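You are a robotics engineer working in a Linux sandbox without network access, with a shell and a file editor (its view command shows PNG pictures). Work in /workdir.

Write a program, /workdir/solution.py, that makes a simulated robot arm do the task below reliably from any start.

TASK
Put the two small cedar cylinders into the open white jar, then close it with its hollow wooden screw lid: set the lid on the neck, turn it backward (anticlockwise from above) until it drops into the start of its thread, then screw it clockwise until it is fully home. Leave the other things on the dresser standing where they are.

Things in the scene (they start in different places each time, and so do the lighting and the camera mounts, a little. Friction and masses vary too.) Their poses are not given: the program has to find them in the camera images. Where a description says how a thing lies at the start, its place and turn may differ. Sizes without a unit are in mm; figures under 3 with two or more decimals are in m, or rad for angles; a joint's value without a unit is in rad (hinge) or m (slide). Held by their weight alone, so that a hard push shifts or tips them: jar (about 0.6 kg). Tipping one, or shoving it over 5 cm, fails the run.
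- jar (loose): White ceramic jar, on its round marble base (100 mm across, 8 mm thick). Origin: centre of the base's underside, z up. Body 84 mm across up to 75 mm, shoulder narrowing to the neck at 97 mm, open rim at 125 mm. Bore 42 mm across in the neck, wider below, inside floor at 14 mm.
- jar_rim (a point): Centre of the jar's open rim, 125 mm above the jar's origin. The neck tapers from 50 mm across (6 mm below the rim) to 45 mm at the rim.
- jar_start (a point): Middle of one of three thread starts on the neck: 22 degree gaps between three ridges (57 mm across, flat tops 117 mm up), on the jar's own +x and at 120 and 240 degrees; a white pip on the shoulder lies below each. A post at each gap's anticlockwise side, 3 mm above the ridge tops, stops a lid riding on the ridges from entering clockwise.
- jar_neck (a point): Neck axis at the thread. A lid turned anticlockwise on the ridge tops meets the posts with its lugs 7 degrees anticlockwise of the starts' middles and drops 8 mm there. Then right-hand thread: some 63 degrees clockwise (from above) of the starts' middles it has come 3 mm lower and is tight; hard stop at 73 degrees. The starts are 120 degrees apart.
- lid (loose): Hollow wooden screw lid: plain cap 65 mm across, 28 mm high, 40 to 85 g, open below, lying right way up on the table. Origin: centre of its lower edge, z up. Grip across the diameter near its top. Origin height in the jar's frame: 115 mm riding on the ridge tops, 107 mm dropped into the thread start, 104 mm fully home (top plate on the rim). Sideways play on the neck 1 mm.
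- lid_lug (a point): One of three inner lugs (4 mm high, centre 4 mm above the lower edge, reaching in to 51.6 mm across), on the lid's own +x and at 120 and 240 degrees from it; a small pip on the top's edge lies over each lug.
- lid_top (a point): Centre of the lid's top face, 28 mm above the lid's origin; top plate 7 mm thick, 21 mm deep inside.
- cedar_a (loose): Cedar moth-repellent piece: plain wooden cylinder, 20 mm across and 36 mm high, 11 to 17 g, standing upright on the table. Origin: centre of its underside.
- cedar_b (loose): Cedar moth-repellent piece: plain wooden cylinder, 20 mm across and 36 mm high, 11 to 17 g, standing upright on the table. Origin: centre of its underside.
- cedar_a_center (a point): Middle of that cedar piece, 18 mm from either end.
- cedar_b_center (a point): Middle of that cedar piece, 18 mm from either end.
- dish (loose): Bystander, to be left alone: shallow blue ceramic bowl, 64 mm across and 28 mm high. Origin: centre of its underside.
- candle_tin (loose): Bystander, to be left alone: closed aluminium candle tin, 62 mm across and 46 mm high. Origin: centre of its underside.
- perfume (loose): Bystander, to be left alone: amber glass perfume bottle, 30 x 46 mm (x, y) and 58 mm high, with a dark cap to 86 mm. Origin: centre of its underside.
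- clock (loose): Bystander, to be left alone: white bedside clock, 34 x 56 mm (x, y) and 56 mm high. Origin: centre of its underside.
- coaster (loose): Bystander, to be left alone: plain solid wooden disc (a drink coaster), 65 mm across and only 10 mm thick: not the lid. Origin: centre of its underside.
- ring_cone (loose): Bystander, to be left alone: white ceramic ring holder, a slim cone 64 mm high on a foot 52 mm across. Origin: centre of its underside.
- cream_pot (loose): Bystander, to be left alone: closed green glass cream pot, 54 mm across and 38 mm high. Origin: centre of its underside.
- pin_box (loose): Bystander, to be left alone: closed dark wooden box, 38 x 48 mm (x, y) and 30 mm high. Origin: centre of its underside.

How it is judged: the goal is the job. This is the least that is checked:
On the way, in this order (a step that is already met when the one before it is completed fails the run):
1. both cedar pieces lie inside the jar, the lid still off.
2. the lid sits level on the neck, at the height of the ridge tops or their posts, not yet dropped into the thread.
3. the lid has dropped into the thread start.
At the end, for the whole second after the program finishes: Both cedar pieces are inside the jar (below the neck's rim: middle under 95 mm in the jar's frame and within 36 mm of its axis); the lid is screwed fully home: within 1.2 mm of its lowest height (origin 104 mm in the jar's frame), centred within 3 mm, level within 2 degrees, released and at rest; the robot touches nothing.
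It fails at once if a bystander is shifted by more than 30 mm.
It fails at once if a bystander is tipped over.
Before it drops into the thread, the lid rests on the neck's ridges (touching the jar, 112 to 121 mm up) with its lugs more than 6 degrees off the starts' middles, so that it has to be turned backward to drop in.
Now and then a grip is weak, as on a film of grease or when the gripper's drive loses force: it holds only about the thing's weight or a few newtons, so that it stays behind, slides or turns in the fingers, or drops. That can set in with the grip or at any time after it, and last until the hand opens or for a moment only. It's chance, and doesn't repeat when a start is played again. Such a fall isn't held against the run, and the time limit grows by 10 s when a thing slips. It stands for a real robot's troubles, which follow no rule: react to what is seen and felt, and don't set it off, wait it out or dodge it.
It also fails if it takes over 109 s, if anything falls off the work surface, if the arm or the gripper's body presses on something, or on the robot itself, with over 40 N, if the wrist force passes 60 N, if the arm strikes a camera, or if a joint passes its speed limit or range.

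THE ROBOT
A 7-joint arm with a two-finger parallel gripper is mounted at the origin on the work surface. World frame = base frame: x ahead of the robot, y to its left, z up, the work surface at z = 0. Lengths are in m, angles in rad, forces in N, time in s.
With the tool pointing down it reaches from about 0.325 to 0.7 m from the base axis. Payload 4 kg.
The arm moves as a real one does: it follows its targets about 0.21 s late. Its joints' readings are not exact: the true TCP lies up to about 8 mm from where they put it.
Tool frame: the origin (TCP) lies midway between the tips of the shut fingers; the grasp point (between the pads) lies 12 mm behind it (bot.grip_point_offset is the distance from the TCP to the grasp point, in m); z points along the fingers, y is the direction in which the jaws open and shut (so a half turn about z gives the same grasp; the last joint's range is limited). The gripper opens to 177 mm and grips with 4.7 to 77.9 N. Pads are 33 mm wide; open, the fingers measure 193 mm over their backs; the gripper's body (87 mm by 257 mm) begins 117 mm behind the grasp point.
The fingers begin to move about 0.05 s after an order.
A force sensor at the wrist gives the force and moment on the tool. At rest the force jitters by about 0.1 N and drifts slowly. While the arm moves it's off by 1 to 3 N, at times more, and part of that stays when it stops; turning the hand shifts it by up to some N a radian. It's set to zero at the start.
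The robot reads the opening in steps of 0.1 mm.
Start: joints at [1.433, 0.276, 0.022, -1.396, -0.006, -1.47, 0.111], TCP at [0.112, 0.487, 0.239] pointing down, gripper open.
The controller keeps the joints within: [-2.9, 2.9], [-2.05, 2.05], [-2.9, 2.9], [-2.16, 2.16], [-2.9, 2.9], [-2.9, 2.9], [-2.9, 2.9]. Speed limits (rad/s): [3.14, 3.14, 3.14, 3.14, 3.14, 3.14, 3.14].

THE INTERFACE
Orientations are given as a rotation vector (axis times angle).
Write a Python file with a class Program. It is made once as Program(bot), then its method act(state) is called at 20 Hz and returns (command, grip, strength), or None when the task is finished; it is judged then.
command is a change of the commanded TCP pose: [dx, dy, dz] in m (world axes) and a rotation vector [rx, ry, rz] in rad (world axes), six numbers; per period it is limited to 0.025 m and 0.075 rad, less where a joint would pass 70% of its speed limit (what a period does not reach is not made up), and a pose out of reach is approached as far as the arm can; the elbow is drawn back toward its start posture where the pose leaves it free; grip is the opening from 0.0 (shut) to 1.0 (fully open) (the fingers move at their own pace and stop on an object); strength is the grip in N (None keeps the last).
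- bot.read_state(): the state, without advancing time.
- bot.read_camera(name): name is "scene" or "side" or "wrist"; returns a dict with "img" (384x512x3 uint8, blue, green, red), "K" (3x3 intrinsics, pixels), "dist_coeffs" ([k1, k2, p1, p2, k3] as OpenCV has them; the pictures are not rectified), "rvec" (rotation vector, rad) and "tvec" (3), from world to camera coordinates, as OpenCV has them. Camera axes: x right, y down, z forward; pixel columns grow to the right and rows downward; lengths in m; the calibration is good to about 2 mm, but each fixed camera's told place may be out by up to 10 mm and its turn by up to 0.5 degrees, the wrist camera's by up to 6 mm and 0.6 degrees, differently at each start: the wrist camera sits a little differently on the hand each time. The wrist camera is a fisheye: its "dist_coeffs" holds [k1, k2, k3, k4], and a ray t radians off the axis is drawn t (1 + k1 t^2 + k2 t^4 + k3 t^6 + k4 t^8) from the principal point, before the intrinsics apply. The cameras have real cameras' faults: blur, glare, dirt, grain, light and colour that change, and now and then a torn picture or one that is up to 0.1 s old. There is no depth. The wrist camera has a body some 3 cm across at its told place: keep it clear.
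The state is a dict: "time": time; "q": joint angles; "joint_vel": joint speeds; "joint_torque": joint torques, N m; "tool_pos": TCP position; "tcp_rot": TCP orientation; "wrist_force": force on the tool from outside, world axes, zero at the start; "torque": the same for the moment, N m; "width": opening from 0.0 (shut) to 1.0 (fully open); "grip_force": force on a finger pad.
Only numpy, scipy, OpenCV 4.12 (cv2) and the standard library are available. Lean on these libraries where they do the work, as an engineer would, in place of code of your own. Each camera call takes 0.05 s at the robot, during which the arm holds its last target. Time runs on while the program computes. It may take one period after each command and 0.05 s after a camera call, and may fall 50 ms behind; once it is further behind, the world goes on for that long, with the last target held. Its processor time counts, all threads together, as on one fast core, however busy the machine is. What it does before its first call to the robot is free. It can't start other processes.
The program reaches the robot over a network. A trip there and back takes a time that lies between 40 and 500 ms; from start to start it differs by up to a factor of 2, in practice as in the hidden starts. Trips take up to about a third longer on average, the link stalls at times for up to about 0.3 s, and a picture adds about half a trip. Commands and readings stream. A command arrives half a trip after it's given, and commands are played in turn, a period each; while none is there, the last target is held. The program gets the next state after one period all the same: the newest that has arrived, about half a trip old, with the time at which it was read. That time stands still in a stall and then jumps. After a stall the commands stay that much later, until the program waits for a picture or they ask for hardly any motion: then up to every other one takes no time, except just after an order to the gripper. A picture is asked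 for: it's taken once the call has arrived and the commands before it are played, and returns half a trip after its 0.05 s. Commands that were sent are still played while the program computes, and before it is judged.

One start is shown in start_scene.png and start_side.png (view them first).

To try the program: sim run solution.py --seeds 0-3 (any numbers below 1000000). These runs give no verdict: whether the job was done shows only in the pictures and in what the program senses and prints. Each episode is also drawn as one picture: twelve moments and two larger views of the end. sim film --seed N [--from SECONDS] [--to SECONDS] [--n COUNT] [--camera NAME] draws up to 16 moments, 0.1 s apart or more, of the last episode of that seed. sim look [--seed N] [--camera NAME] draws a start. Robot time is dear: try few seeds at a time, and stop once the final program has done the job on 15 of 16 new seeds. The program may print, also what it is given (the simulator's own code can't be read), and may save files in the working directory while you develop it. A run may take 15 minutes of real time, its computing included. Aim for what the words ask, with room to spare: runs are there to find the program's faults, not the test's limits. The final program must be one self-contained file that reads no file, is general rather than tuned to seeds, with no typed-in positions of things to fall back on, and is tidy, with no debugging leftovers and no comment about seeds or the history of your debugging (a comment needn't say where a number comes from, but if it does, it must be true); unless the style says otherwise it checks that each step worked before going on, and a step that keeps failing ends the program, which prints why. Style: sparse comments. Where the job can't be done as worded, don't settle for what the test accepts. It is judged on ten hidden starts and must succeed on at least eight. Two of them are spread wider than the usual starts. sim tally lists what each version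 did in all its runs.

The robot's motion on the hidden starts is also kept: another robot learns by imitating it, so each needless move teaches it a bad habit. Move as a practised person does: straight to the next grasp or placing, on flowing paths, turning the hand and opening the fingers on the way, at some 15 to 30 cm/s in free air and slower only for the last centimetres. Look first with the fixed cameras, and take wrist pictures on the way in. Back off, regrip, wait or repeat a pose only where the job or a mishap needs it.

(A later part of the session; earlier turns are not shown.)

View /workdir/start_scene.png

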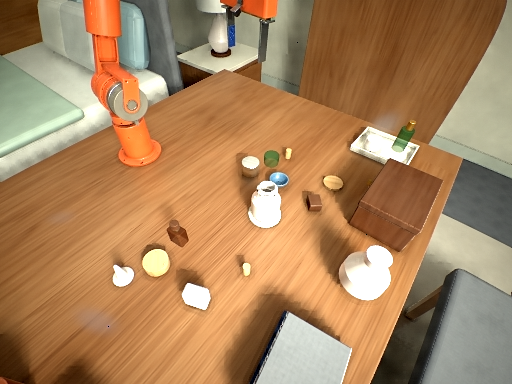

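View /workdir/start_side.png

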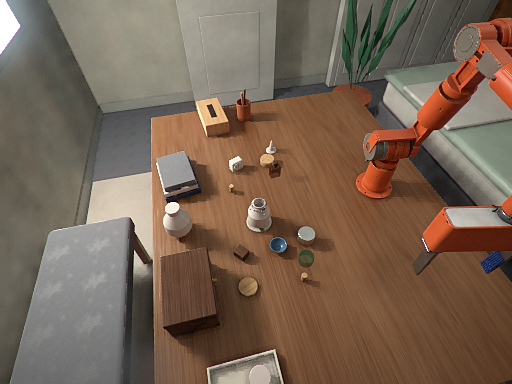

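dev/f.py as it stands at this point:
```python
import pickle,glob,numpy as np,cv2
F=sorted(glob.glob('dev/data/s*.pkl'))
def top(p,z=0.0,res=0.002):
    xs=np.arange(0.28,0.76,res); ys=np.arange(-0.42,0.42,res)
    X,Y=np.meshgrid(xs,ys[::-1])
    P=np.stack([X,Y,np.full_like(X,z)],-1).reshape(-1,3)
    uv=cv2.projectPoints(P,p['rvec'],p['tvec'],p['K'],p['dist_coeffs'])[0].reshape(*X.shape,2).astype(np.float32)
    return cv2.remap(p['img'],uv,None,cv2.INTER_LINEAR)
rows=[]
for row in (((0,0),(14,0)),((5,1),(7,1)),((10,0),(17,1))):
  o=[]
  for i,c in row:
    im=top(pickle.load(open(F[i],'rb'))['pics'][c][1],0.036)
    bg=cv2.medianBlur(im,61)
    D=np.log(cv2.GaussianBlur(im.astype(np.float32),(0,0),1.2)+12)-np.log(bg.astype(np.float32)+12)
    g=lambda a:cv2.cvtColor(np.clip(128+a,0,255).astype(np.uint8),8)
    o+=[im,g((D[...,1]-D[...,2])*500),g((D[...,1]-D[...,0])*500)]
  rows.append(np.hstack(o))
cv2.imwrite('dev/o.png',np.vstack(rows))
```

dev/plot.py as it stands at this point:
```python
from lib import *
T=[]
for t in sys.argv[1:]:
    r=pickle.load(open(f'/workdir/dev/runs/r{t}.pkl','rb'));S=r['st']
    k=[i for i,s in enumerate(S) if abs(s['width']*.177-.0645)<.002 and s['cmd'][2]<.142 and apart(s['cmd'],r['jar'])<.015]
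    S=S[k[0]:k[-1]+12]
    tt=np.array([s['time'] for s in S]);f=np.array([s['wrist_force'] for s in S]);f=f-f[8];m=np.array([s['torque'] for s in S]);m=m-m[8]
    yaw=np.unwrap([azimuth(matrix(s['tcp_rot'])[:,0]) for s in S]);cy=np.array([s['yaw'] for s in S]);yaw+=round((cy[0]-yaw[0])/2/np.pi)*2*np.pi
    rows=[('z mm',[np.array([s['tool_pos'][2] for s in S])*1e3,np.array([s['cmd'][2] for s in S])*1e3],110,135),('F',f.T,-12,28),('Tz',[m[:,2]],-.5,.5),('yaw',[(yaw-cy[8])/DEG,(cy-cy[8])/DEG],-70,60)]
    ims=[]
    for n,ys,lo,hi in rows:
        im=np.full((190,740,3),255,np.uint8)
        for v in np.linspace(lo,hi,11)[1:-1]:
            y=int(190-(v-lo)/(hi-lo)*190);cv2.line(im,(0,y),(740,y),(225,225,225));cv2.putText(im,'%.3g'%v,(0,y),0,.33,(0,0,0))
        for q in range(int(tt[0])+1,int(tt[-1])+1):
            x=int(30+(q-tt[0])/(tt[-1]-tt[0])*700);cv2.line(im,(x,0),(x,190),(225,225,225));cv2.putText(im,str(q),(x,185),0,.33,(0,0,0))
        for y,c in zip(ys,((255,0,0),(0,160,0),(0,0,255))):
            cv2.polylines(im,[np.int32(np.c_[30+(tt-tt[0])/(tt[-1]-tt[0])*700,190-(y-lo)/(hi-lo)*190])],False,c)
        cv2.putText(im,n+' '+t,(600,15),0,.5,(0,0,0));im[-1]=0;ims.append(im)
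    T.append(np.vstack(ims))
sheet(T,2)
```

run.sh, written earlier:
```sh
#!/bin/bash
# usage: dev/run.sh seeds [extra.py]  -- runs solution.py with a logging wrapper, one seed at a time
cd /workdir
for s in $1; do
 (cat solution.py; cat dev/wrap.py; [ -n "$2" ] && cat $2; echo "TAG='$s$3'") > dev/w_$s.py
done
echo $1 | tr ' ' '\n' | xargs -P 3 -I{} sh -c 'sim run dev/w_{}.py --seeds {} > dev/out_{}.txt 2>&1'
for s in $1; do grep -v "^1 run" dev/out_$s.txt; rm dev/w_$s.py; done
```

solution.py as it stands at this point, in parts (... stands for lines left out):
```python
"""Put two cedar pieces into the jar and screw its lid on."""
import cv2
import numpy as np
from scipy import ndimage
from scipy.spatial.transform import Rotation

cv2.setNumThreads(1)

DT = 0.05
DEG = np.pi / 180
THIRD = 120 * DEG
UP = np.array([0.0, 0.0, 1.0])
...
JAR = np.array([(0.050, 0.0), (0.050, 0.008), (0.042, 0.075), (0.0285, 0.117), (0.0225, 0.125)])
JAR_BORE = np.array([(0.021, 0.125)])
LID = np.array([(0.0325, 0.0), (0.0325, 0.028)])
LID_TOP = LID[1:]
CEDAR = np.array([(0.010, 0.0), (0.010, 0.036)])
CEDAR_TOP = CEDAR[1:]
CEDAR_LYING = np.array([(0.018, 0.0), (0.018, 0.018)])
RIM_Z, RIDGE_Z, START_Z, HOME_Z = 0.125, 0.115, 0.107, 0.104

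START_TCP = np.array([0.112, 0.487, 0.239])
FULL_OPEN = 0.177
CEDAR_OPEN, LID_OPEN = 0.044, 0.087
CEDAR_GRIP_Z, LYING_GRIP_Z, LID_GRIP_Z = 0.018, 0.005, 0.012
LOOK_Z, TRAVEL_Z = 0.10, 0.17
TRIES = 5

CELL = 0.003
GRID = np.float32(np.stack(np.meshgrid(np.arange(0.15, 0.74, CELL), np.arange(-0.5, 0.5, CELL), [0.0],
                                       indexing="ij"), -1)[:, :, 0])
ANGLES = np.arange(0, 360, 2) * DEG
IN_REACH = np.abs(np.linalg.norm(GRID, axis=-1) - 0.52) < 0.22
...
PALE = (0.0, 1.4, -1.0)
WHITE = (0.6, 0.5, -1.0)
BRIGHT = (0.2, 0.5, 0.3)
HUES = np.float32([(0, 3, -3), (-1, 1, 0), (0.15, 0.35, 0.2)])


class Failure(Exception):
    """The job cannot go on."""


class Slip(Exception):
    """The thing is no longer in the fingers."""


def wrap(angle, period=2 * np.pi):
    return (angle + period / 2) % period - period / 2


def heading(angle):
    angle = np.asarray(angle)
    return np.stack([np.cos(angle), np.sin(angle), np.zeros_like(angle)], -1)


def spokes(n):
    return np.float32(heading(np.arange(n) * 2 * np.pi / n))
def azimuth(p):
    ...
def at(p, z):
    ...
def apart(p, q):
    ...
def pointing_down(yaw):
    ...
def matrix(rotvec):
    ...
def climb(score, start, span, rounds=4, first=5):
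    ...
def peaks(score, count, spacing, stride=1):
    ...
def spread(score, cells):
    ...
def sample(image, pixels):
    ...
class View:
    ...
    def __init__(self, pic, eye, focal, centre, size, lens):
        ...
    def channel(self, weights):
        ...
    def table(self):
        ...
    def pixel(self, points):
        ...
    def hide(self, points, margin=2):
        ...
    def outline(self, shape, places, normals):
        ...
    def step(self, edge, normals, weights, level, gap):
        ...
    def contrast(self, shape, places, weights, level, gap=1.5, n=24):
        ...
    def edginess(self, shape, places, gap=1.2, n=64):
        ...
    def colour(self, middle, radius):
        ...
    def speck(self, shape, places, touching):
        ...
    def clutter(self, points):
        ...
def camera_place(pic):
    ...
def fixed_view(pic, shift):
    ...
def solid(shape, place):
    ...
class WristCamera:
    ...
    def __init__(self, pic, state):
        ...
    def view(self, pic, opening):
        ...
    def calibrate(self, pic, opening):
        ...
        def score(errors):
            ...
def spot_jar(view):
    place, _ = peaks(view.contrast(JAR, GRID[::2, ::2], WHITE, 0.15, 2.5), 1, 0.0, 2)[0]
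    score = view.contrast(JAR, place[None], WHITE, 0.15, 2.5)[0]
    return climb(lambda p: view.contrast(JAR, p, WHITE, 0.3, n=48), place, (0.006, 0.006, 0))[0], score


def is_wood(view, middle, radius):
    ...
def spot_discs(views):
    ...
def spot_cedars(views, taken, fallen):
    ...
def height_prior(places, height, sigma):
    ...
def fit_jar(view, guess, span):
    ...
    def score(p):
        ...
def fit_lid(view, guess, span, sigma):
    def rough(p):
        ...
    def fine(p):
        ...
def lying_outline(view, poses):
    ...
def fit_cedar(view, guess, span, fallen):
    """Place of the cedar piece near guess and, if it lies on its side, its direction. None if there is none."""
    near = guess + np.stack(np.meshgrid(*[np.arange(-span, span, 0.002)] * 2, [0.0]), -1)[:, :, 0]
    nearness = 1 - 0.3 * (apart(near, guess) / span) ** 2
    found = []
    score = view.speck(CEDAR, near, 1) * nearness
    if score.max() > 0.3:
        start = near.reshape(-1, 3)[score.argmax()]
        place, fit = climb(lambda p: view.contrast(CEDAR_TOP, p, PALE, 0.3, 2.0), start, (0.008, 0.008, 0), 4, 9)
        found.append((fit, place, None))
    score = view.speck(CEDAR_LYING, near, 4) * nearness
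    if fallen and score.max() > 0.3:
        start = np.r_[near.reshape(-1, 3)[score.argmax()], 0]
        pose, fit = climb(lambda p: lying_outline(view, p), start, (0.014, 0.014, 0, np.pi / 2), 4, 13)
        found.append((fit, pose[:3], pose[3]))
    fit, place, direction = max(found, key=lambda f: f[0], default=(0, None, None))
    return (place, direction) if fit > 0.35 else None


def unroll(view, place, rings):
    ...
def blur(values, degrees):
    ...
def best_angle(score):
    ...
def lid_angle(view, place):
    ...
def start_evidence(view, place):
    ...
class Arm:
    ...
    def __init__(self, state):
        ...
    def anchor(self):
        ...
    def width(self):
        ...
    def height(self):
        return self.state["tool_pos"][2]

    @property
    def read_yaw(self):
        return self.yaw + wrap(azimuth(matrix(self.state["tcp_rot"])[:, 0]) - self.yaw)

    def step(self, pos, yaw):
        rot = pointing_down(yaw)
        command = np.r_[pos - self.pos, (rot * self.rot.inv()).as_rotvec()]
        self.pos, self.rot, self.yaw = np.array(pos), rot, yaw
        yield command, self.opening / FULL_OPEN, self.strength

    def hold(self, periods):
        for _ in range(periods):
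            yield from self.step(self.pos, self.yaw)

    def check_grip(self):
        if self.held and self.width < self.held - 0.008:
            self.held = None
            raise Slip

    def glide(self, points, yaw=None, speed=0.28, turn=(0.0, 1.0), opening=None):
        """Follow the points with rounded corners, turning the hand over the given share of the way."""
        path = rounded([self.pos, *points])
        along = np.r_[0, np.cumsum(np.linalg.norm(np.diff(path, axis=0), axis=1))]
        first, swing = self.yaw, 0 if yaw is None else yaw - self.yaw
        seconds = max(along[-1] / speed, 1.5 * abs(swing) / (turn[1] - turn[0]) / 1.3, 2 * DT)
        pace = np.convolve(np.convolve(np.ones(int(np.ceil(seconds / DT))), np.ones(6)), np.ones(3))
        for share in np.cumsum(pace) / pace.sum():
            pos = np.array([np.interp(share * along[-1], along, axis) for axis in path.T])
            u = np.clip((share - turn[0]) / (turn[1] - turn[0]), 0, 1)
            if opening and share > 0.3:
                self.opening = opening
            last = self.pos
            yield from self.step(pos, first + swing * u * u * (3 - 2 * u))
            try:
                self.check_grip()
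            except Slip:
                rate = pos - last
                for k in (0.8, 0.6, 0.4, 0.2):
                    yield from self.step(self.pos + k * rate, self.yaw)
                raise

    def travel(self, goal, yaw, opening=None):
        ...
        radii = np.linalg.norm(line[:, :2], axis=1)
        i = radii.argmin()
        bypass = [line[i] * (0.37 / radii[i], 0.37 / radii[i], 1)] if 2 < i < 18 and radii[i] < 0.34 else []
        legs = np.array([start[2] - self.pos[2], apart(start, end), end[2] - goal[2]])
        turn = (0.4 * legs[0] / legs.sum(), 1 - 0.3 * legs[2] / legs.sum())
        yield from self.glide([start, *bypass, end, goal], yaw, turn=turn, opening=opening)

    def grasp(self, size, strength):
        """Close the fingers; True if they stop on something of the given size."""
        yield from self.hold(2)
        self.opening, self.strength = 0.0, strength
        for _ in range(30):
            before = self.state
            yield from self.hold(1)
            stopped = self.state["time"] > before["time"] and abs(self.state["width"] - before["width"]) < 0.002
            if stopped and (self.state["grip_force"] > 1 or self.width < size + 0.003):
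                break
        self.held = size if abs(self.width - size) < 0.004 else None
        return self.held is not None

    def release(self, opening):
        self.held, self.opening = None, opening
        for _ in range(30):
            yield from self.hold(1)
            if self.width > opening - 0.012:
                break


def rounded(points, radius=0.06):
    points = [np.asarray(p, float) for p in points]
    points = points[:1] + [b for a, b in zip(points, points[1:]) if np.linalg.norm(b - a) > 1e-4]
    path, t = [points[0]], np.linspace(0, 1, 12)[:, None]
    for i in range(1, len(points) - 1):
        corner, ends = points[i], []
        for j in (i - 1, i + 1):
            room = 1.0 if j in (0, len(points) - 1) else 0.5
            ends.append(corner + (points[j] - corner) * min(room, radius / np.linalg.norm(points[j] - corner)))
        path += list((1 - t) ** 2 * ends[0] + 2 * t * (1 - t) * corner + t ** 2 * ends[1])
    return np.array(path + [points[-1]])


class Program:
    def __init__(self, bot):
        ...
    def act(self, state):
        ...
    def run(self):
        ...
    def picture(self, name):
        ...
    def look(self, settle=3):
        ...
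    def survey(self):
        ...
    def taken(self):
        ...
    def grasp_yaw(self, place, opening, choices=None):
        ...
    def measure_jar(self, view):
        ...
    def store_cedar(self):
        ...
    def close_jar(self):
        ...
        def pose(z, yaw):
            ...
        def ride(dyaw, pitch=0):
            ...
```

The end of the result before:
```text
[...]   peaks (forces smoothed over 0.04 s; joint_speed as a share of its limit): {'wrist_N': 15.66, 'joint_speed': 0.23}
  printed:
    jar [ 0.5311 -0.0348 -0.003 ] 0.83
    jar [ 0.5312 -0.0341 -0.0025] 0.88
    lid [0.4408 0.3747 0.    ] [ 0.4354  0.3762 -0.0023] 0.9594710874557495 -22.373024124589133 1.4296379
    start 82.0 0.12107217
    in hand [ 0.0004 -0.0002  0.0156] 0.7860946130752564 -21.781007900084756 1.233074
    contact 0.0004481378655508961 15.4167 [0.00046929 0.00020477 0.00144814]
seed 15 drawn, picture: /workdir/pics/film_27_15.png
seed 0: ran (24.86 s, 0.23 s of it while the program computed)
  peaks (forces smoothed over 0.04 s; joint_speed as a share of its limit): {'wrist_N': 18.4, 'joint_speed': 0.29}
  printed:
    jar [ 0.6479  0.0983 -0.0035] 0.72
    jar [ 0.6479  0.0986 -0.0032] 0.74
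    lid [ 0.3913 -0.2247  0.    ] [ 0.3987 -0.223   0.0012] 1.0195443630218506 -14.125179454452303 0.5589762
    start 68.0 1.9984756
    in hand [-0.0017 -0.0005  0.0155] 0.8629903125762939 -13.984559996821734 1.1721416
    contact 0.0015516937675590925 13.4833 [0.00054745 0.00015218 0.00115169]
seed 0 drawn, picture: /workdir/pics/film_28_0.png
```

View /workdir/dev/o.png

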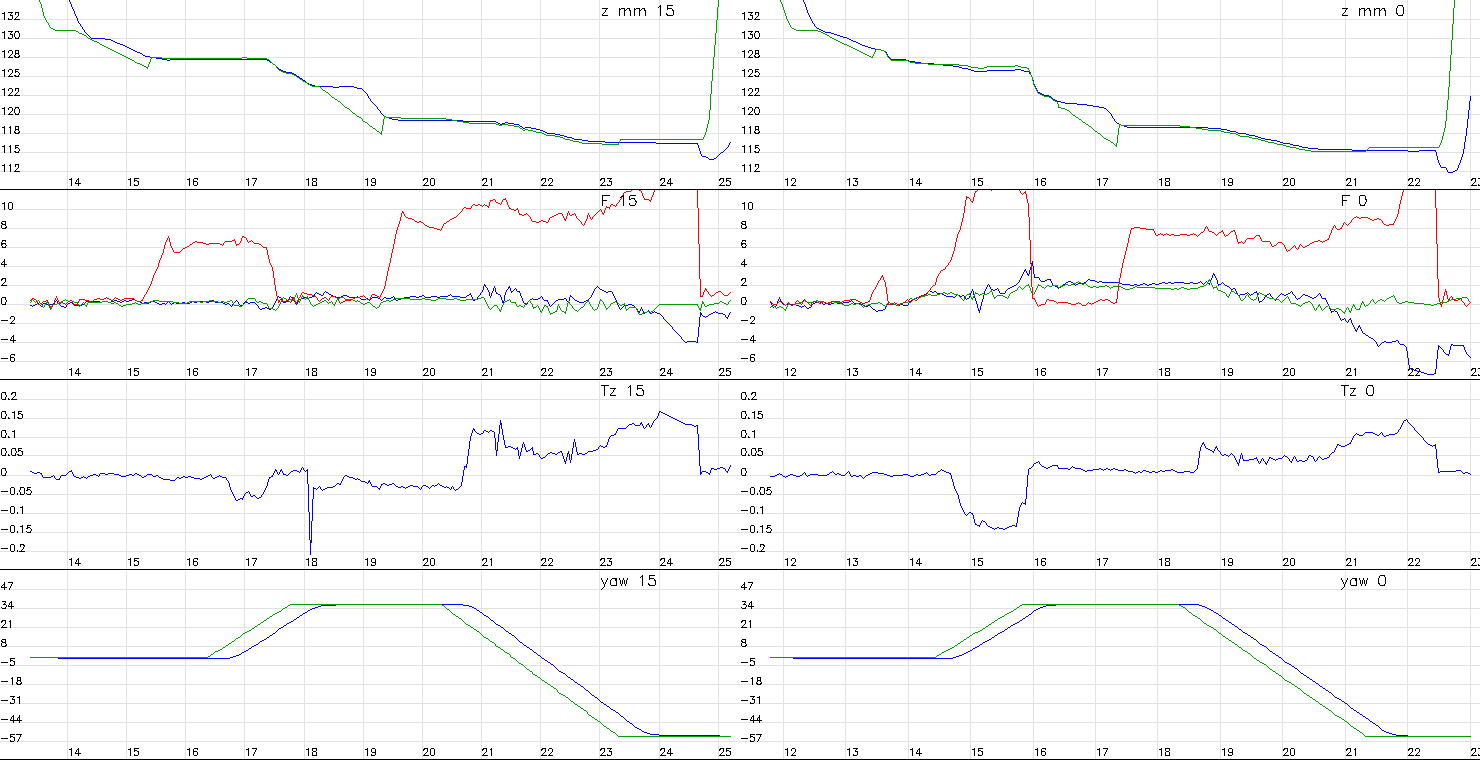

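```bash
cd /workdir; python3 - <<'E'
s=open('solution.py').read()
s=s.replace("START_TCP = np.array([0.112, 0.487, 0.239])","START_TCP = np.array([0.1124, 0.4872, 0.2386])  # the commanded pose at the start")
s=s.replace('''    place, _ = peaks(view.contrast(JAR, GRID[::2, ::2], WHITE, 0.15, 2.5), 1, 0.0, 2)[0]
    score = view.contrast(JAR, place[None], WHITE, 0.15, 2.5)[0]
''','''    place, score = peaks(view.contrast(JAR, GRID[::2, ::2], WHITE, 0.15, 2.5), 1, 0.0, 2)[0]
''')
a=s.index('class Arm');b=s.index('    @property\n    def width')
s=s[:a]+'''def mouth_blocked(view, jar):
    """Whether wood shows in the far half of the mouth, where only the neck's inner wall should be seen."""
    away = azimuth(jar - view.eye) + np.linspace(-0.8, 0.8, 7)
    points = jar + RIM_Z * UP + np.concatenate([r * heading(away) for r in (0.004, 0.010, 0.016)])
    blue, _, red = sample(view.log, view.pixel(points)).T
    return np.mean(red - blue > 0.3) > 0.4


class Arm:
    """Smooth motion with the hand pointing down. Its moves are generators that yield one command a period."""

    def __init__(self, state):
        self.state = state
        self.opening, self.strength, self.held = FULL_OPEN, 20.0, None
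        self.yaw = azimuth(matrix(state["tcp_rot"])[:, 0])
        self.pos, self.rot = START_TCP, pointing_down(self.yaw)

'''+s[b:]
s=s.replace('''    def step(self, pos, yaw):''','''    @property
    def limp(self):
        return self.state["grip_force"] < 0.4 * self.strength

    def step(self, pos, yaw):''')
s=s.replace('''    def check_grip(self):''','''    def settle(self, tolerance):
        """Wait for the arm to arrive. If it cannot, carry on from where it stands."""
        for _ in range(30):
            if np.linalg.norm(self.state["tool_pos"] - self.pos) < tolerance:
                return
            yield from self.hold(1)
        if np.linalg.norm(self.state["tool_pos"] - self.pos) > 0.003:
            self.pos = np.array(self.state["tool_pos"])

    def check_grip(self):''')
a=s.index('    def grasp(');b=s.index('    def release')
s=s[:a]+'''    def grasp(self, size, strength):
        """Close the fingers; True if they hold something of the given size firmly."""
        yield from self.settle(0.02)
        self.opening, self.strength = 0.0, strength
        for _ in range(30):
            before = self.state
            yield from self.hold(1)
            stopped = self.state["time"] > before["time"] and abs(self.state["width"] - before["width"]) < 0.002
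            if stopped and (self.state["grip_force"] > 0.5 or self.width < size + 0.003):
                break
        self.held = size if abs(self.width - size) < 0.004 and not self.limp else None
        return self.held is not None

'''+s[b:]
a=s.index('class Program')
s=s[:a]+'''class Screwing:
    """Moves of the held lid on the jar's neck. The jar spins under much pressure, so the touch stays light."""

    PRESSURE = 1.8
    PITCH = (START_Z - HOME_Z) / (70 * DEG)

    def __init__(self, arm, axis, offset):
        self.arm, self.axis, self.offset = arm, axis, offset
        self.zero = self.zero_torque = self.trim = 0.0

    def pose(self, z, yaw):
        return at(self.axis - self.offset * heading(yaw), z)

    def tare(self):
        readings = []
        for _ in range(3):
            yield from self.arm.hold(1)
            readings.append((self.arm.state["wrist_force"][2], self.arm.state["torque"][2]))
        self.zero, self.zero_torque = np.mean(readings, 0)

    @property
    def force(self):
        return self.arm.state["wrist_force"][2] - self.zero

    @property
    def torque(self):
        return self.arm.state["torque"][2] - self.zero_torque

    def lower(self, floor, speed, force):
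        """Go down until the lid meets the given force; False if it reaches the floor height first."""
        arm, waited = self.arm, 0
        while self.force < force:
            waited += arm.pos[2] <= floor
            if waited > 20 or arm.height < floor + 0.0005:
                return False
            yield from arm.step(self.pose(max(arm.pos[2] - speed * DT, floor), arm.yaw), arm.yaw)
        return True

    def ride(self, swing, pitch=0.0):
        """One period of turning, with the height following the lid at a light pressure."""
        arm, excess = self.arm, np.clip(self.force - self.PRESSURE, -3, 10)
        self.trim = np.clip(self.trim + 2e-6 * excess, -0.0004, 0.0004)
        yaw = arm.yaw + swing
        z = arm.height + 7e-5 * excess + self.trim + pitch * (yaw - arm.read_yaw)
        yield from arm.step(self.pose(z, yaw), yaw)

    def ease(self):
        for i in range(30):
            yield from self.ride(0)
            if i > 4 and self.force < 2 * self.PRESSURE:
                break

    def turn_back(self, angle):
        for swing in paced(angle / (40 * DEG)) * angle:
            yield from self.ride(swing)

    def enter(self, angle, ridge):
        """Turn backward until the lid drops; angle is where that is expected, ridge the hand's height before."""
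        arm, drop = self.arm, RIDGE_Z - START_Z
        for angle in [angle] + 4 * [30 * DEG]:
            if arm.limp or arm.yaw + angle - azimuth(arm.pos) > 160 * DEG:
                break
            yield from self.turn_back(angle)
            for _ in range(3):
                yield from self.ride(0)
            yield from self.lower(ridge - drop + 0.001, 0.015, 4.0)
            if arm.height < ridge - drop + 0.003:
                yield from self.lower(ridge - drop - 0.004, 0.003, 1.2)
                yield from self.ease()
                return True
            yield from self.ease()
        return False

    def tighten(self, least):
        """Turn clockwise until the torque says tight, which is believed only after the least angle."""
        arm, first, torques = self.arm, self.arm.yaw, []
        for swing in paced(84 / 36) * 84 * DEG:
            yield from self.ride(-swing, self.PITCH * (first - arm.yaw < 70 * DEG))
            torques.append(self.torque - 0.006 * self.force)
            if first - arm.read_yaw > least and min(torques[-3:]) > 0.035:
                break
        for _ in range(6):
            yield from self.ride(0)


class Program:
    def __init__(self, bot):
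        self.bot = bot
        self.arm = None
        self.job = self.run()
        self.jar_views, self.refuted, self.fallen = [], [], False

    def act(self, state):
        self.arm = self.arm or Arm(state)
        self.arm.state = state
        try:
            return next(self.job, None)
        except Failure as why:
            print(f"Stopped: {why}.")
            return None

    def run(self):
        self.survey()
        for _ in range(2):
            yield from self.store_cedar()
        yield from self.close_jar()
        yield from self.arm.release(LID_OPEN)
        yield from self.arm.glide([at(self.arm.pos, TRAVEL_Z)], speed=0.15)
        yield from self.arm.settle(0.01)

    def picture(self, name):
        pic = self.bot.read_camera(name)
        self.arm.state = self.bot.read_state()
        return pic

    def snap(self):
        pic = self.picture("wrist")
        return self.wrist.view(pic, self.arm.width)

    def examine(self, measure, tries=3):
        """Apply measure to wrist pictures until it gives a result."""
        for _ in range(tries):
            result = measure(self.snap())
            if result:
                return result
            self.arm.check_grip()
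            yield from self.arm.hold(3)
        return None

    def fixed_views(self):
        views = [fixed_view(self.picture(name), shift) for name, shift in zip(("scene", "side"), self.shifts)]
        for view in views:
            view.hide(solid(JAR, self.jar), 1)
        return views

    def survey(self):
        for _ in range(TRIES):
            pic = self.picture("wrist")
            self.wrist = WristCamera(pic, self.arm.state)
            if self.wrist.calibrate(pic, self.arm.width):
                break
        else:
            raise Failure("the wrist camera does not show the fingers")
        for _ in range(TRIES):
            self.views = [fixed_view(self.picture(name), 0) for name in ("scene", "side")]
            (a, fit_a), (b, fit_b) = [spot_jar(view) for view in self.views]
            if apart(a, b) < 0.04 and max(fit_a, fit_b) > 0.7:
                break
        else:
            raise Failure("the fixed cameras do not agree on where the jar is")
        self.jar, self.shifts = (a + b) / 2, [(b - a) / 2, (a - b) / 2]
        for view, shift in zip(self.views, self.shifts):
            view.eye = view.eye + shift
            view.hide(solid(JAR, self.jar), 1)
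        self.discs = spot_discs(self.views)
        self.cedars = sorted(spot_cedars(self.views, self.taken(), False)[:2], key=lambda p: apart(p, self.arm.pos))

    def taken(self):
        return ([(self.jar, 0.056)] + [(p, 0.036) for p in self.discs[:2]] + [(p, 0.02) for p in self.refuted])

    def grasp_cost(self, place, yaws, opening, views):
        """Low for turns of the hand that keep it clear of the neighbours and near its natural turn."""
        out = azimuth(place)
        x, y = np.meshgrid(np.linspace(-0.024, 0.024, 9), opening / 2 + np.linspace(0, 0.018, 5))
        x, y = np.tile(x.ravel(), 2)[:, None], np.r_[y.ravel(), -y.ravel()][:, None]
        points = place + x * heading(yaws)[:, None] + y * heading(yaws + np.pi / 2)[:, None]
        crowding = np.min([view.clutter(points) for view in views], 0).mean(-1)
        sideways = np.abs(heading(yaws) @ (self.jar - place))
        over_jar = (apart(self.jar, place) < 0.17) * np.clip(1.5 - sideways / 0.05, 0, 1)
        overhang = np.maximum(np.linalg.norm(place) + 0.13 * np.abs(np.sin(yaws - out)) - 0.76, 0)
        return 12 * crowding + 0.5 * over_jar + 20 * overhang + 0.5 * np.abs(yaws - out)

    def approach(self, place, opening):
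        """Come to rest above a thing on the table, with the hand turned and opened for it."""
        yaws = azimuth(place) + np.arange(-85, 86, 5) * DEG
        yaw = yaws[self.grasp_cost(at(place, 0.025), yaws, opening, self.views).argmin()]
        yield from self.arm.travel(at(place, LOOK_Z if apart(place, self.jar) > 0.085 else 0.14), yaw, opening)
        yield from self.arm.hold(3)

    def descend(self, place, z, yaw=None, opening=None):
        yield from self.arm.glide([at(place, z + 0.04), at(place, z)], yaw, 0.16, (0.0, 0.5), opening)

    def back_off(self, opening):
        yield from self.arm.release(opening)
        yield from self.arm.glide([at(self.arm.pos, LOOK_Z)], speed=0.2)

    def overlook(self, attempt):
        """Go where the cameras see the most of the table: first just up, then drawn back towards the base."""
        arm, out = self.arm, azimuth(self.arm.pos)
        if attempt:
            out += (0, -0.4, 0.8)[attempt - 1]
            yield from arm.travel(at(0.36 * heading(out), 0.24), out, LID_OPEN)
        else:
            yield from arm.glide([at(arm.pos, 0.21)], opening=LID_OPEN)
        yield from arm.hold(6)

    def measure_jar(self, view):
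        place, fit = fit_jar(view, at(self.jar, 0), 0.008 if self.jar_views else 0.028)
        if fit > 0.55:
            self.jar = place
            self.jar_views.append((view, place))
        return fit > 0.55

    def search_cedar(self, maybe_inside):
        """Look for a cedar piece other than the one whose place is known. None if it fell into the jar."""
        for attempt in range(4):
            yield from self.overlook(attempt)
            view = self.snap()
            view.hide(solid(JAR, self.jar), 1)
            taken = self.taken() + [(p, 0.022) for p in self.cedars]
            found = spot_cedars(self.fixed_views() + [view], taken, self.fallen)
            if found:
                return found[0]
            if maybe_inside and attempt:
                return None
        raise Failure("a cedar piece is nowhere to be seen")

    def store_cedar(self):
        arm, maybe_inside = self.arm, False
        guess = self.cedars.pop(0) if self.cedars else None
        for _ in range(TRIES + 2):
            if guess is None:
                guess = yield from self.search_cedar(maybe_inside)
                if guess is None:
                    return
            yield from self.approach(guess, CEDAR_OPEN)
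            found = yield from self.examine(lambda view: fit_cedar(view, guess, 0.03, self.fallen))
            if not found:
                self.refuted.append(guess)
                guess = None
                continue
            guess, direction, view = found
            if not (yield from self.pick_cedar(guess, direction, view)):
                self.fallen = True
                continue
            try:
                yield from self.insert_cedar(None if direction is None else direction - arm.yaw)
                return
            except Slip as slip:
                print("A cedar piece slipped from the fingers.")
                guess, self.fallen, self.refuted = None, True, []
                maybe_inside = apart(slip.place, self.jar) < 0.05
        raise Failure("a cedar piece could not be brought to the jar")

    def pick_cedar(self, place, direction, view):
        size, z, yaw, opening = 0.020, CEDAR_GRIP_Z, None, CEDAR_OPEN
        if direction is not None:
            out, options = azimuth(place), []
            for size, angle in ((0.020, direction), (0.036, direction + np.pi / 2)):
                yaw = out + wrap(angle - out, np.pi)
                options.append((self.grasp_cost(at(place, 0.01), np.array([yaw]), size + 0.012, [view])[0], size, yaw))
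            _, size, yaw = min(options)
            z, opening = LYING_GRIP_Z, size + 0.014
        yield from self.descend(place, z, yaw, opening)
        if (yield from self.arm.grasp(size, 15.0)):
            return True
        yield from self.back_off(max(opening, CEDAR_OPEN))
        return False

    def insert_cedar(self, direction):
        """Direction is that of a piece held on its side, from the hand's x axis; None for an upright one."""
        arm = self.arm

        def find_jar(view):
            view.hide(solid(CEDAR, view.tcp - CEDAR_GRIP_Z * UP))
            return self.measure_jar(view)

        yield from arm.travel(at(self.jar, TRAVEL_Z), arm.yaw + azimuth(self.jar) - azimuth(arm.pos))
        yield from arm.hold(3)
        if not (yield from self.examine(find_jar, TRIES)):
            raise Failure("the wrist camera does not find the jar")
        size = arm.held
        for side in (1, -1, 1):
            # A piece on its side is let go off centre, so that one end rests on the rim and it tips in.
            aim = self.jar + (0 if direction is None else 0.006 * side * heading(arm.yaw + direction))
            yield from arm.glide([at(aim, min(arm.pos[2], 0.155)), at(aim, RIM_Z + 0.007)], speed=0.1)
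            yield from arm.settle(0.012)
            arm.check_grip()
            yield from arm.release(size + 0.024)
            yield from arm.hold(0 if direction is None else 8)
            view = self.snap()
            if not mouth_blocked(view, self.jar):
                self.measure_jar(view)
                return
            yield from arm.glide([at(aim, RIM_Z + 0.003)], speed=0.05)
            if not (yield from arm.grasp(size, 15.0)):
                if arm.width < 0.01:
                    return
                break
        raise Failure("a cedar piece is stuck in the jar's mouth")

    def thread_start(self):
        return best_angle(sum(start_evidence(*seen) for seen in self.jar_views))[0]

    def pick_lid(self):
        """Take the lid from the table. Returns the lugs' angle from the hand's x axis."""
        arm = self.arm

        def find_lid(view):
            place, fit = fit_lid(view, at(guess, 0), 0.03, 0.012)
            if fit < 0.55 or place[2] < -0.011 or not is_wood(view, place + 0.028 * UP, 0.026):
                return None
            place, _ = fit_lid(view, at(place, self.jar[2]), 0.004, 0.003)
            lugs, lead = lid_angle(view, place)
            return (place, lugs) if lead > 0.12 else None

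        looks = 0
        for _ in range(TRIES + 2):
            while not self.discs:
                if looks == 3:
                    raise Failure("the lid is not to be found lying right way up")
                yield from self.overlook(looks)
                self.discs = [p for p in spot_discs(self.fixed_views()) if all(apart(p, self.refuted) > 0.025)]
                looks += 1
            guess = self.discs[0]
            yield from self.approach(guess, LID_OPEN)
            found = yield from self.examine(find_lid)
            if not found:
                self.refuted.append(self.discs.pop(0))
                continue
            self.discs[0], lugs = found
            yield from self.descend(self.discs[0], LID_GRIP_Z)
            if (yield from arm.grasp(0.065, 20.0)):
                return lugs - arm.yaw
            yield from self.back_off(LID_OPEN)
        raise Failure("the lid could not be picked up")

    def lid_in_hand(self, view, span=0.01):
        """The lid's place in the world and in the hand's frame, and the lugs' angle from the hand's x axis."""
        place, fit = fit_lid(view, view.tcp + (self.jar[2] - LID_GRIP_Z) * UP, span, 0.008)
        lugs, lead = lid_angle(view, place)
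        if fit > 0.5 and lead > 0.12:
            return Hold(place, (place - view.tcp) @ view.axes, lugs - azimuth(view.axes[:, 0]), view)
        return None

    def set_lid(self, lugs):
        """Carry the lid to the jar and rest it on the ridges, a little clockwise of the starts."""
        arm = self.arm

        def set_down_yaw(lugs, near):
            return near + wrap(self.thread_start() - SET_DOWN - lugs - near, THIRD)

        natural = azimuth(self.jar) + np.clip(arm.yaw - azimuth(arm.pos), -0.6, 0.6)
        yield from arm.travel(at(self.jar, 0.162), set_down_yaw(lugs, natural))
        yield from arm.hold(4)
        hold = yield from self.examine(self.lid_in_hand, TRIES)
        if not hold:
            raise Failure("the lid does not sit straight in the fingers")
        sag = hold.inside[2] + self.jar[2] - LID_GRIP_Z
        ridge = RIDGE_Z + LID_GRIP_Z + (sag if abs(sag) > 0.004 else 0)
        screw, yaw = Screwing(arm, self.jar, hold.inside[0]), set_down_yaw(hold.lugs, arm.yaw)
        for _ in range(2):
            above = [screw.pose(z, yaw) for z in (min(ridge + 0.016, arm.pos[2]), ridge + 0.004)]
            yield from arm.glide(above, yaw, 0.04, (0.0, 0.6))
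            yield from arm.settle(0.002)
            yield from screw.tare()
            touched = yield from screw.lower(ridge - 0.0045, 0.004, 1.2)
            if touched and arm.height > ridge + 0.0015:
                yield from screw.lower(ridge - 0.001, 0.003, 7.0)
            if touched or arm.limp:
                break
            # Nothing under the lugs: they are over the gaps.
            yield from arm.glide([screw.pose(ridge + 0.006, yaw)], speed=0.04)
            yaw -= SET_DOWN
        yield from screw.ease()
        return screw, hold, touched and abs(sag) < 0.004

    def regrip(self):
        """Let go of the lid on the neck, see how it lies, and take it again. None if it is not there."""
        arm = self.arm
        yield from arm.release(LID_OPEN)
        yield from arm.glide([at(self.jar, RIDGE_Z + LID_GRIP_Z)], azimuth(self.jar), 0.05)
        yield from arm.settle(0.002)
        hold = yield from self.examine(lambda view: self.lid_in_hand(view, 0.015))
        if not hold:
            return None
        hold.view.hide(solid(LID, hold.place))
        self.jar_views = [(hold.view, fit_jar(hold.view, at(hold.place, 0), 0.004)[0])]
        self.jar = at(hold.place, self.jar[2])
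        threaded = hold.place[2] - self.jar[2] < (RIDGE_Z + START_Z) / 2
        yield from arm.glide([at(self.jar, (HOME_Z + 0.002 if threaded else RIDGE_Z) + LID_GRIP_Z)], speed=0.05)
        yield from arm.settle(0.001)
        screw = Screwing(arm, self.jar, 0.0)
        yield from screw.tare()
        yield from arm.grasp(0.065, 20.0)
        yield from screw.ease()
        return screw, (yield from self.examine(self.lid_in_hand)), threaded

    def screw_home(self, screw, hold, threaded):
        """From the lid resting on the neck or in its thread; True if it went home without slipping."""
        arm = self.arm
        if not threaded:
            back = (self.thread_start() + 7 * DEG - hold.lugs - arm.yaw) % THIRD
            if not (yield from screw.enter(back, arm.height)):
                return False
        top = arm.height
        yield from screw.tighten(0.0 if threaded else 58 * DEG)
        now = yield from self.examine(self.lid_in_hand)
        if not now or arm.limp:
            return False
        firm = abs(wrap(now.lugs - hold.lugs, THIRD)) < 8 * DEG and abs(now.inside[2] - hold.inside[2]) < 0.005
        return firm and (threaded or 0.0022 < top - arm.height < 0.0045)

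    def close_jar(self):
        arm, on_neck = self.arm, False
        self.refuted = [self.jar]
        for _ in range(TRIES + 1):
            try:
                if on_neck:
                    screw, hold, threaded = (yield from self.regrip()) or (None, None, False)
                    on_neck = screw is not None
                    ready = hold is not None and arm.held
                else:
                    lugs = yield from self.pick_lid()
                    self.refuted, self.discs = self.refuted + self.discs[1:], []
                    screw, hold, ready = yield from self.set_lid(lugs)
                    on_neck, threaded = True, False
                if ready and (yield from self.screw_home(screw, hold, threaded)):
                    return
            except Slip as slip:
                print("The lid slipped from the fingers.")
                on_neck = apart(slip.place, self.jar) < 0.03
        raise Failure("the lid could not be screwed home")
'''
s=s.replace('''    """The thing is no longer in the fingers."""
''','''    """The thing is no longer in the fingers."""

    def __init__(self, place):
        self.place = place


Hold = namedtuple("Hold", "place inside lugs view")
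''').replace("import cv2\n","from collections import namedtuple\n\nimport cv2\n",1).replace("            raise Slip\n",'            raise Slip(self.state["tool_pos"])\n')
s=s.replace("TRIES = 5","SET_DOWN = 32 * DEG  # how far clockwise of the starts the lugs are set down\nTRIES = 5")
s=s.replace('''        seconds = max(along[-1] / speed, 1.5 * abs(swing) / (turn[1] - turn[0]) / 1.3, 2 * DT)
        pace = np.convolve(np.convolve(np.ones(int(np.ceil(seconds / DT))), np.ones(6)), np.ones(3))
        for share in np.cumsum(pace) / pace.sum():
''','''        seconds = max(along[-1] / speed, 1.5 * abs(swing) / (turn[1] - turn[0]) / 1.3)
        for share in np.cumsum(paced(seconds)):
''')
s=s.replace('''def rounded(''','''def paced(seconds):
    """Each period's share of a move that would take so long at full speed, with a soft start and stop."""
    pace = np.convolve(np.convolve(np.ones(max(int(np.ceil(seconds / DT)), 1)), np.ones(6)), np.ones(3))
    return pace / pace.sum()


def rounded(''')
s=s.replace("return (place, direction) if fit > 0.35","return (place, direction, view) if fit > 0.35")
open('solution.py','w').write(s)
E
cat >> dev/wrap.py <<'E'

def _trace(owner, name, fmt):
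    import inspect
    f = getattr(owner, name) if owner else globals()[name]
    def show(a, r):
        print('%5.1f %s' % (_CUR[0].arm.state['time'], name), fmt(a, r))
    if inspect.isgeneratorfunction(f):
        def g(*a, **k):
            r = yield from f(*a, **k); show(a, r); return r
    else:
        def g(*a, **k):
            r = f(*a, **k); show(a, r); return r
    if owner: setattr(owner, name, g)
    else: globals()[name] = g
_CUR = []
_init = Program.__init__
def _i(s, bot): _CUR.append(s); _init(s, bot)
Program.__init__ = _i
_mm = lambda p: (np.array(p) * 1e3).round(1)
_trace(None, 'fit_cedar', lambda a, r: r and (_mm(r[0]), _mm(r[0] - a[1])[:2], r[1]))
_trace(None, 'fit_jar', lambda a, r: (_mm(r[0]), round(r[1], 2)))
_trace(None, 'fit_lid', lambda a, r: (_mm(r[0]), round(r[1], 2), _mm((r[0] - a[0].tcp) @ a[0].axes)))
_trace(None, 'lid_angle', lambda a, r: (round(wrap(r[0] - azimuth(a[0].axes[:, 0]), THIRD) / DEG), round(float(r[1]), 2)))
_trace(Screwing, 'lower', lambda a, r: (r, _mm(a[0].arm.height)))
_trace(Screwing, 'enter', lambda a, r: (r, round(a[1] / DEG), _mm(a[2]), _mm(a[0].arm.height)))
_trace(Screwing, 'tighten', lambda a, r: _mm(a[0].arm.height))
_trace(Arm, 'grasp', lambda a, r: (r, _mm(a[0].width), round(a[0].state['grip_force'], 1)))
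_trace(_P, 'screw_home', lambda a, r: r)
_trace(_P, 'search_cedar', lambda a, r: r)
_trace(_P, 'regrip', lambda a, r: r and r[2])
_trace(_P, 'pick_lid', lambda a, r: ('start', np.round(np.array(best_angle(sum(start_evidence(*v) for v in a[0].jar_views))) / (DEG, 1), 2)))
np.set_printoptions(suppress=True, legacy='1.25')
E
sed -i 's/grep -v "^1 run" dev\/out_$s.txt/grep -v "^1 run" dev\/out_$s.txt | sed "s\/array\/\/g; s\/  *\/ \/g; s\/(forces.*limit)\/\/"/' dev/run.sh
dev/run.sh "0 5 14"; python3 dev/plot.py 0 5 14
```

View /workdir/dev/o.png

```text
seed 0: ran (36.86 s, 0.37 s of it while the program computed)
 peaks : {'wrist_N': 22.41, 'joint_speed': 0.31}
 printed:
 4.4 fit_cedar (([ 406.4, -130.6, 0. ]), ([4.4, 0.4]), None)
 5.7 grasp (True, 19.5, 15.0)
 8.1 fit_jar (([647.6, 98.3, -1.5]), 0.95)
 9.4 fit_jar (([648.2, 98.3, -2.3]), 0.68)
 11.4 fit_cedar (([ 627.9, -154.2, 0. ]), ([6.9, 6.8]), None)
 12.7 grasp (True, 19.5, 15.0)
 14.8 fit_jar (([647.6, 98.4, -1.5]), 0.99)
 16.2 fit_jar (([648.3, 98.7, -2.3]), 0.8)
 18.7 fit_lid (([ 398.7, -223.6, 3.3]), 1.01, ([ 1.6, -7.8, 105. ]))
 18.7 fit_lid (([ 398.1, -220.9, -2.4]), 0.99, ([ -1. , -8.5, 110.6]))
 18.7 lid_angle (-14, 0.71)
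 20.1 grasp (True, 64.3, 20.0)
 20.1 pick_lid ('start', ([68. , 4.66]))
 22.8 fit_lid (([646.5, 96.8, 145.5]), 0.9, ([ 0.1, -0.3, 16.9]))
 22.8 lid_angle (-14, 1.29)
 25.3 lower (True, 129.4)
 26.2 lower (True, 127.1)
 30.6 lower (False, 120.2)
 30.7 lower (True, 119.6)
 31.0 enter (True, 39, 127.1, 119.6)
 33.9 tighten 116.4
 34.3 fit_lid (([649.3, 99.2, 98.7]), 0.89, ([-0.2, -0.3, 17.7]))
 34.3 lid_angle (-17, 1.49)
 34.3 screw_home True
seed 0 drawn, picture: /workdir/pics/film_30_0.png
seed 5: ran (48.81 s, 1.32 s of it while the program computed)
 peaks : {'wrist_N': 11.52, 'joint_speed': 0.25}
 printed:
 3.9 fit_cedar (([500. , 290.8, 0. ]), ([-4. , 4.7]), None)
 5.3 grasp (True, 19.5, 15.0)
 A cedar piece slipped from the fingers.
 7.8 search_cedar [0.50099999 0.292 0. ]
 9.8 fit_cedar (([499.7, 290. , 0. ]), ([-1.3, -2. ]), None)
 11.3 grasp (True, 19.5, 15.0)
 13.8 fit_jar (([653.8, 9.8, -0.5]), 1.05)
 15.3 fit_jar (([653.6, 10. , -3. ]), 0.94)
 17.1 fit_cedar (([ 492.4, -114.8, 0. ]), ([-5.6, 7.3]), None)
 18.6 grasp (True, 19.5, 15.0)
 20.5 fit_jar (([653.5, 9.8, -2.3]), 1.1)
 22.0 fit_jar (([654. , 9.9, -2. ]), 0.98)
 24.5 fit_lid (([ 490.1, -350.7, -1.1]), 1.09, ([ -0.4, -5.2, 109.3]))
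 24.5 fit_lid (([ 489.9, -350.5, -2. ]), 1.09, ([ -0.6, -5.4, 110.2]))
 24.5 lid_angle (26, 1.41)
 26.0 grasp (True, 64.3, 20.0)
 26.0 pick_lid ('start', ([48. , 2.99]))
 28.8 fit_lid (([654.7, 5.8, 153.3]), 0.95, ([2.2, 0.5, 9.8]))
 28.8 lid_angle (26, 1.14)
 30.6 lower (True, 127.6)
 31.3 lower (True, 127.1)
 34.1 fit_lid (([652.7, 10.1, 112. ]), 0.87, ([-0.8, 0.8, 14.2]))
 34.1 lid_angle (17, 1.28)
 34.1 fit_jar (([653.7, 10.5, 0. ]), 0.71)
 35.8 grasp (True, 64.3, 20.0)
 36.3 fit_lid (([654.6, 9.5, 116.1]), 0.89, ([ 2.2, 0.6, 10.9]))
 36.3 lid_angle (15, 1.25)
 36.3 regrip False
 40.4 lower (False, 120.5)
 41.3 lower (True, 119.0)
 42.8 enter (True, 99, 127.0, 118.7)
 45.5 tighten 115.7
 46.0 fit_lid (([652.2, 11.6, 101.4]), 0.98, ([ 0.3, -0.2, 14.2]))
 46.0 lid_angle (15, 1.46)
 46.0 screw_home True
seed 5 drawn, picture: /workdir/pics/film_29_5.png
seed 14: ran (33.36 s, 0.31 s of it while the program computed)
 peaks : {'wrist_N': 16.34, 'joint_speed': 0.34}
 printed:
 4.1 fit_cedar (([520.2, 52.8, 0. ]), ([-4.7, 0.8]), None)
 5.5 grasp (True, 19.5, 15.0)
 7.3 fit_jar (([687.4, 41.3, -2. ]), 0.97)
 8.7 fit_jar (([687.7, 40.9, -3.3]), 0.83)
 10.4 fit_cedar (([669.2, 194.6, 0. ]), ([-2.7, 1.6]), None)
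 11.7 grasp (True, 19.5, 15.0)
 13.6 fit_jar (([687.3, 41.3, -2. ]), 0.97)
 15.0 fit_jar (([687.8, 40.8, -2.3]), 0.86)
 16.8 fit_lid (([504.3, 189.5, -1.9]), 1.08, ([ -4.1, -3.4, 109.9]))
 16.8 fit_lid (([504. , 189.4, -2.5]), 1.09, ([ -4.4, -3.4, 110.5]))
 16.8 lid_angle (48, 1.37)
 18.2 grasp (True, 64.3, 20.0)
 18.2 pick_lid ('start', ([14. , 2.59]))
 20.4 fit_lid (([684.5, 41.9, 145. ]), 0.86, ([-0.7, -0.6, 17.7]))
 20.4 lid_angle (46, 1.67)
 23.1 lower (True, 127.7)
 26.1 lower (True, 119.5)
 26.1 lower (True, 119.5)
 27.5 enter (True, 39, 127.3, 119.5)
 30.5 tighten 116.4
 30.7 fit_lid (([687. , 43.2, 99.4]), 0.81, ([-0.5, -0.5, 17. ]))
 30.7 lid_angle (47, 1.02)
 30.7 screw_home True
seed 14 drawn, picture: /workdir/pics/film_31_14.png
```

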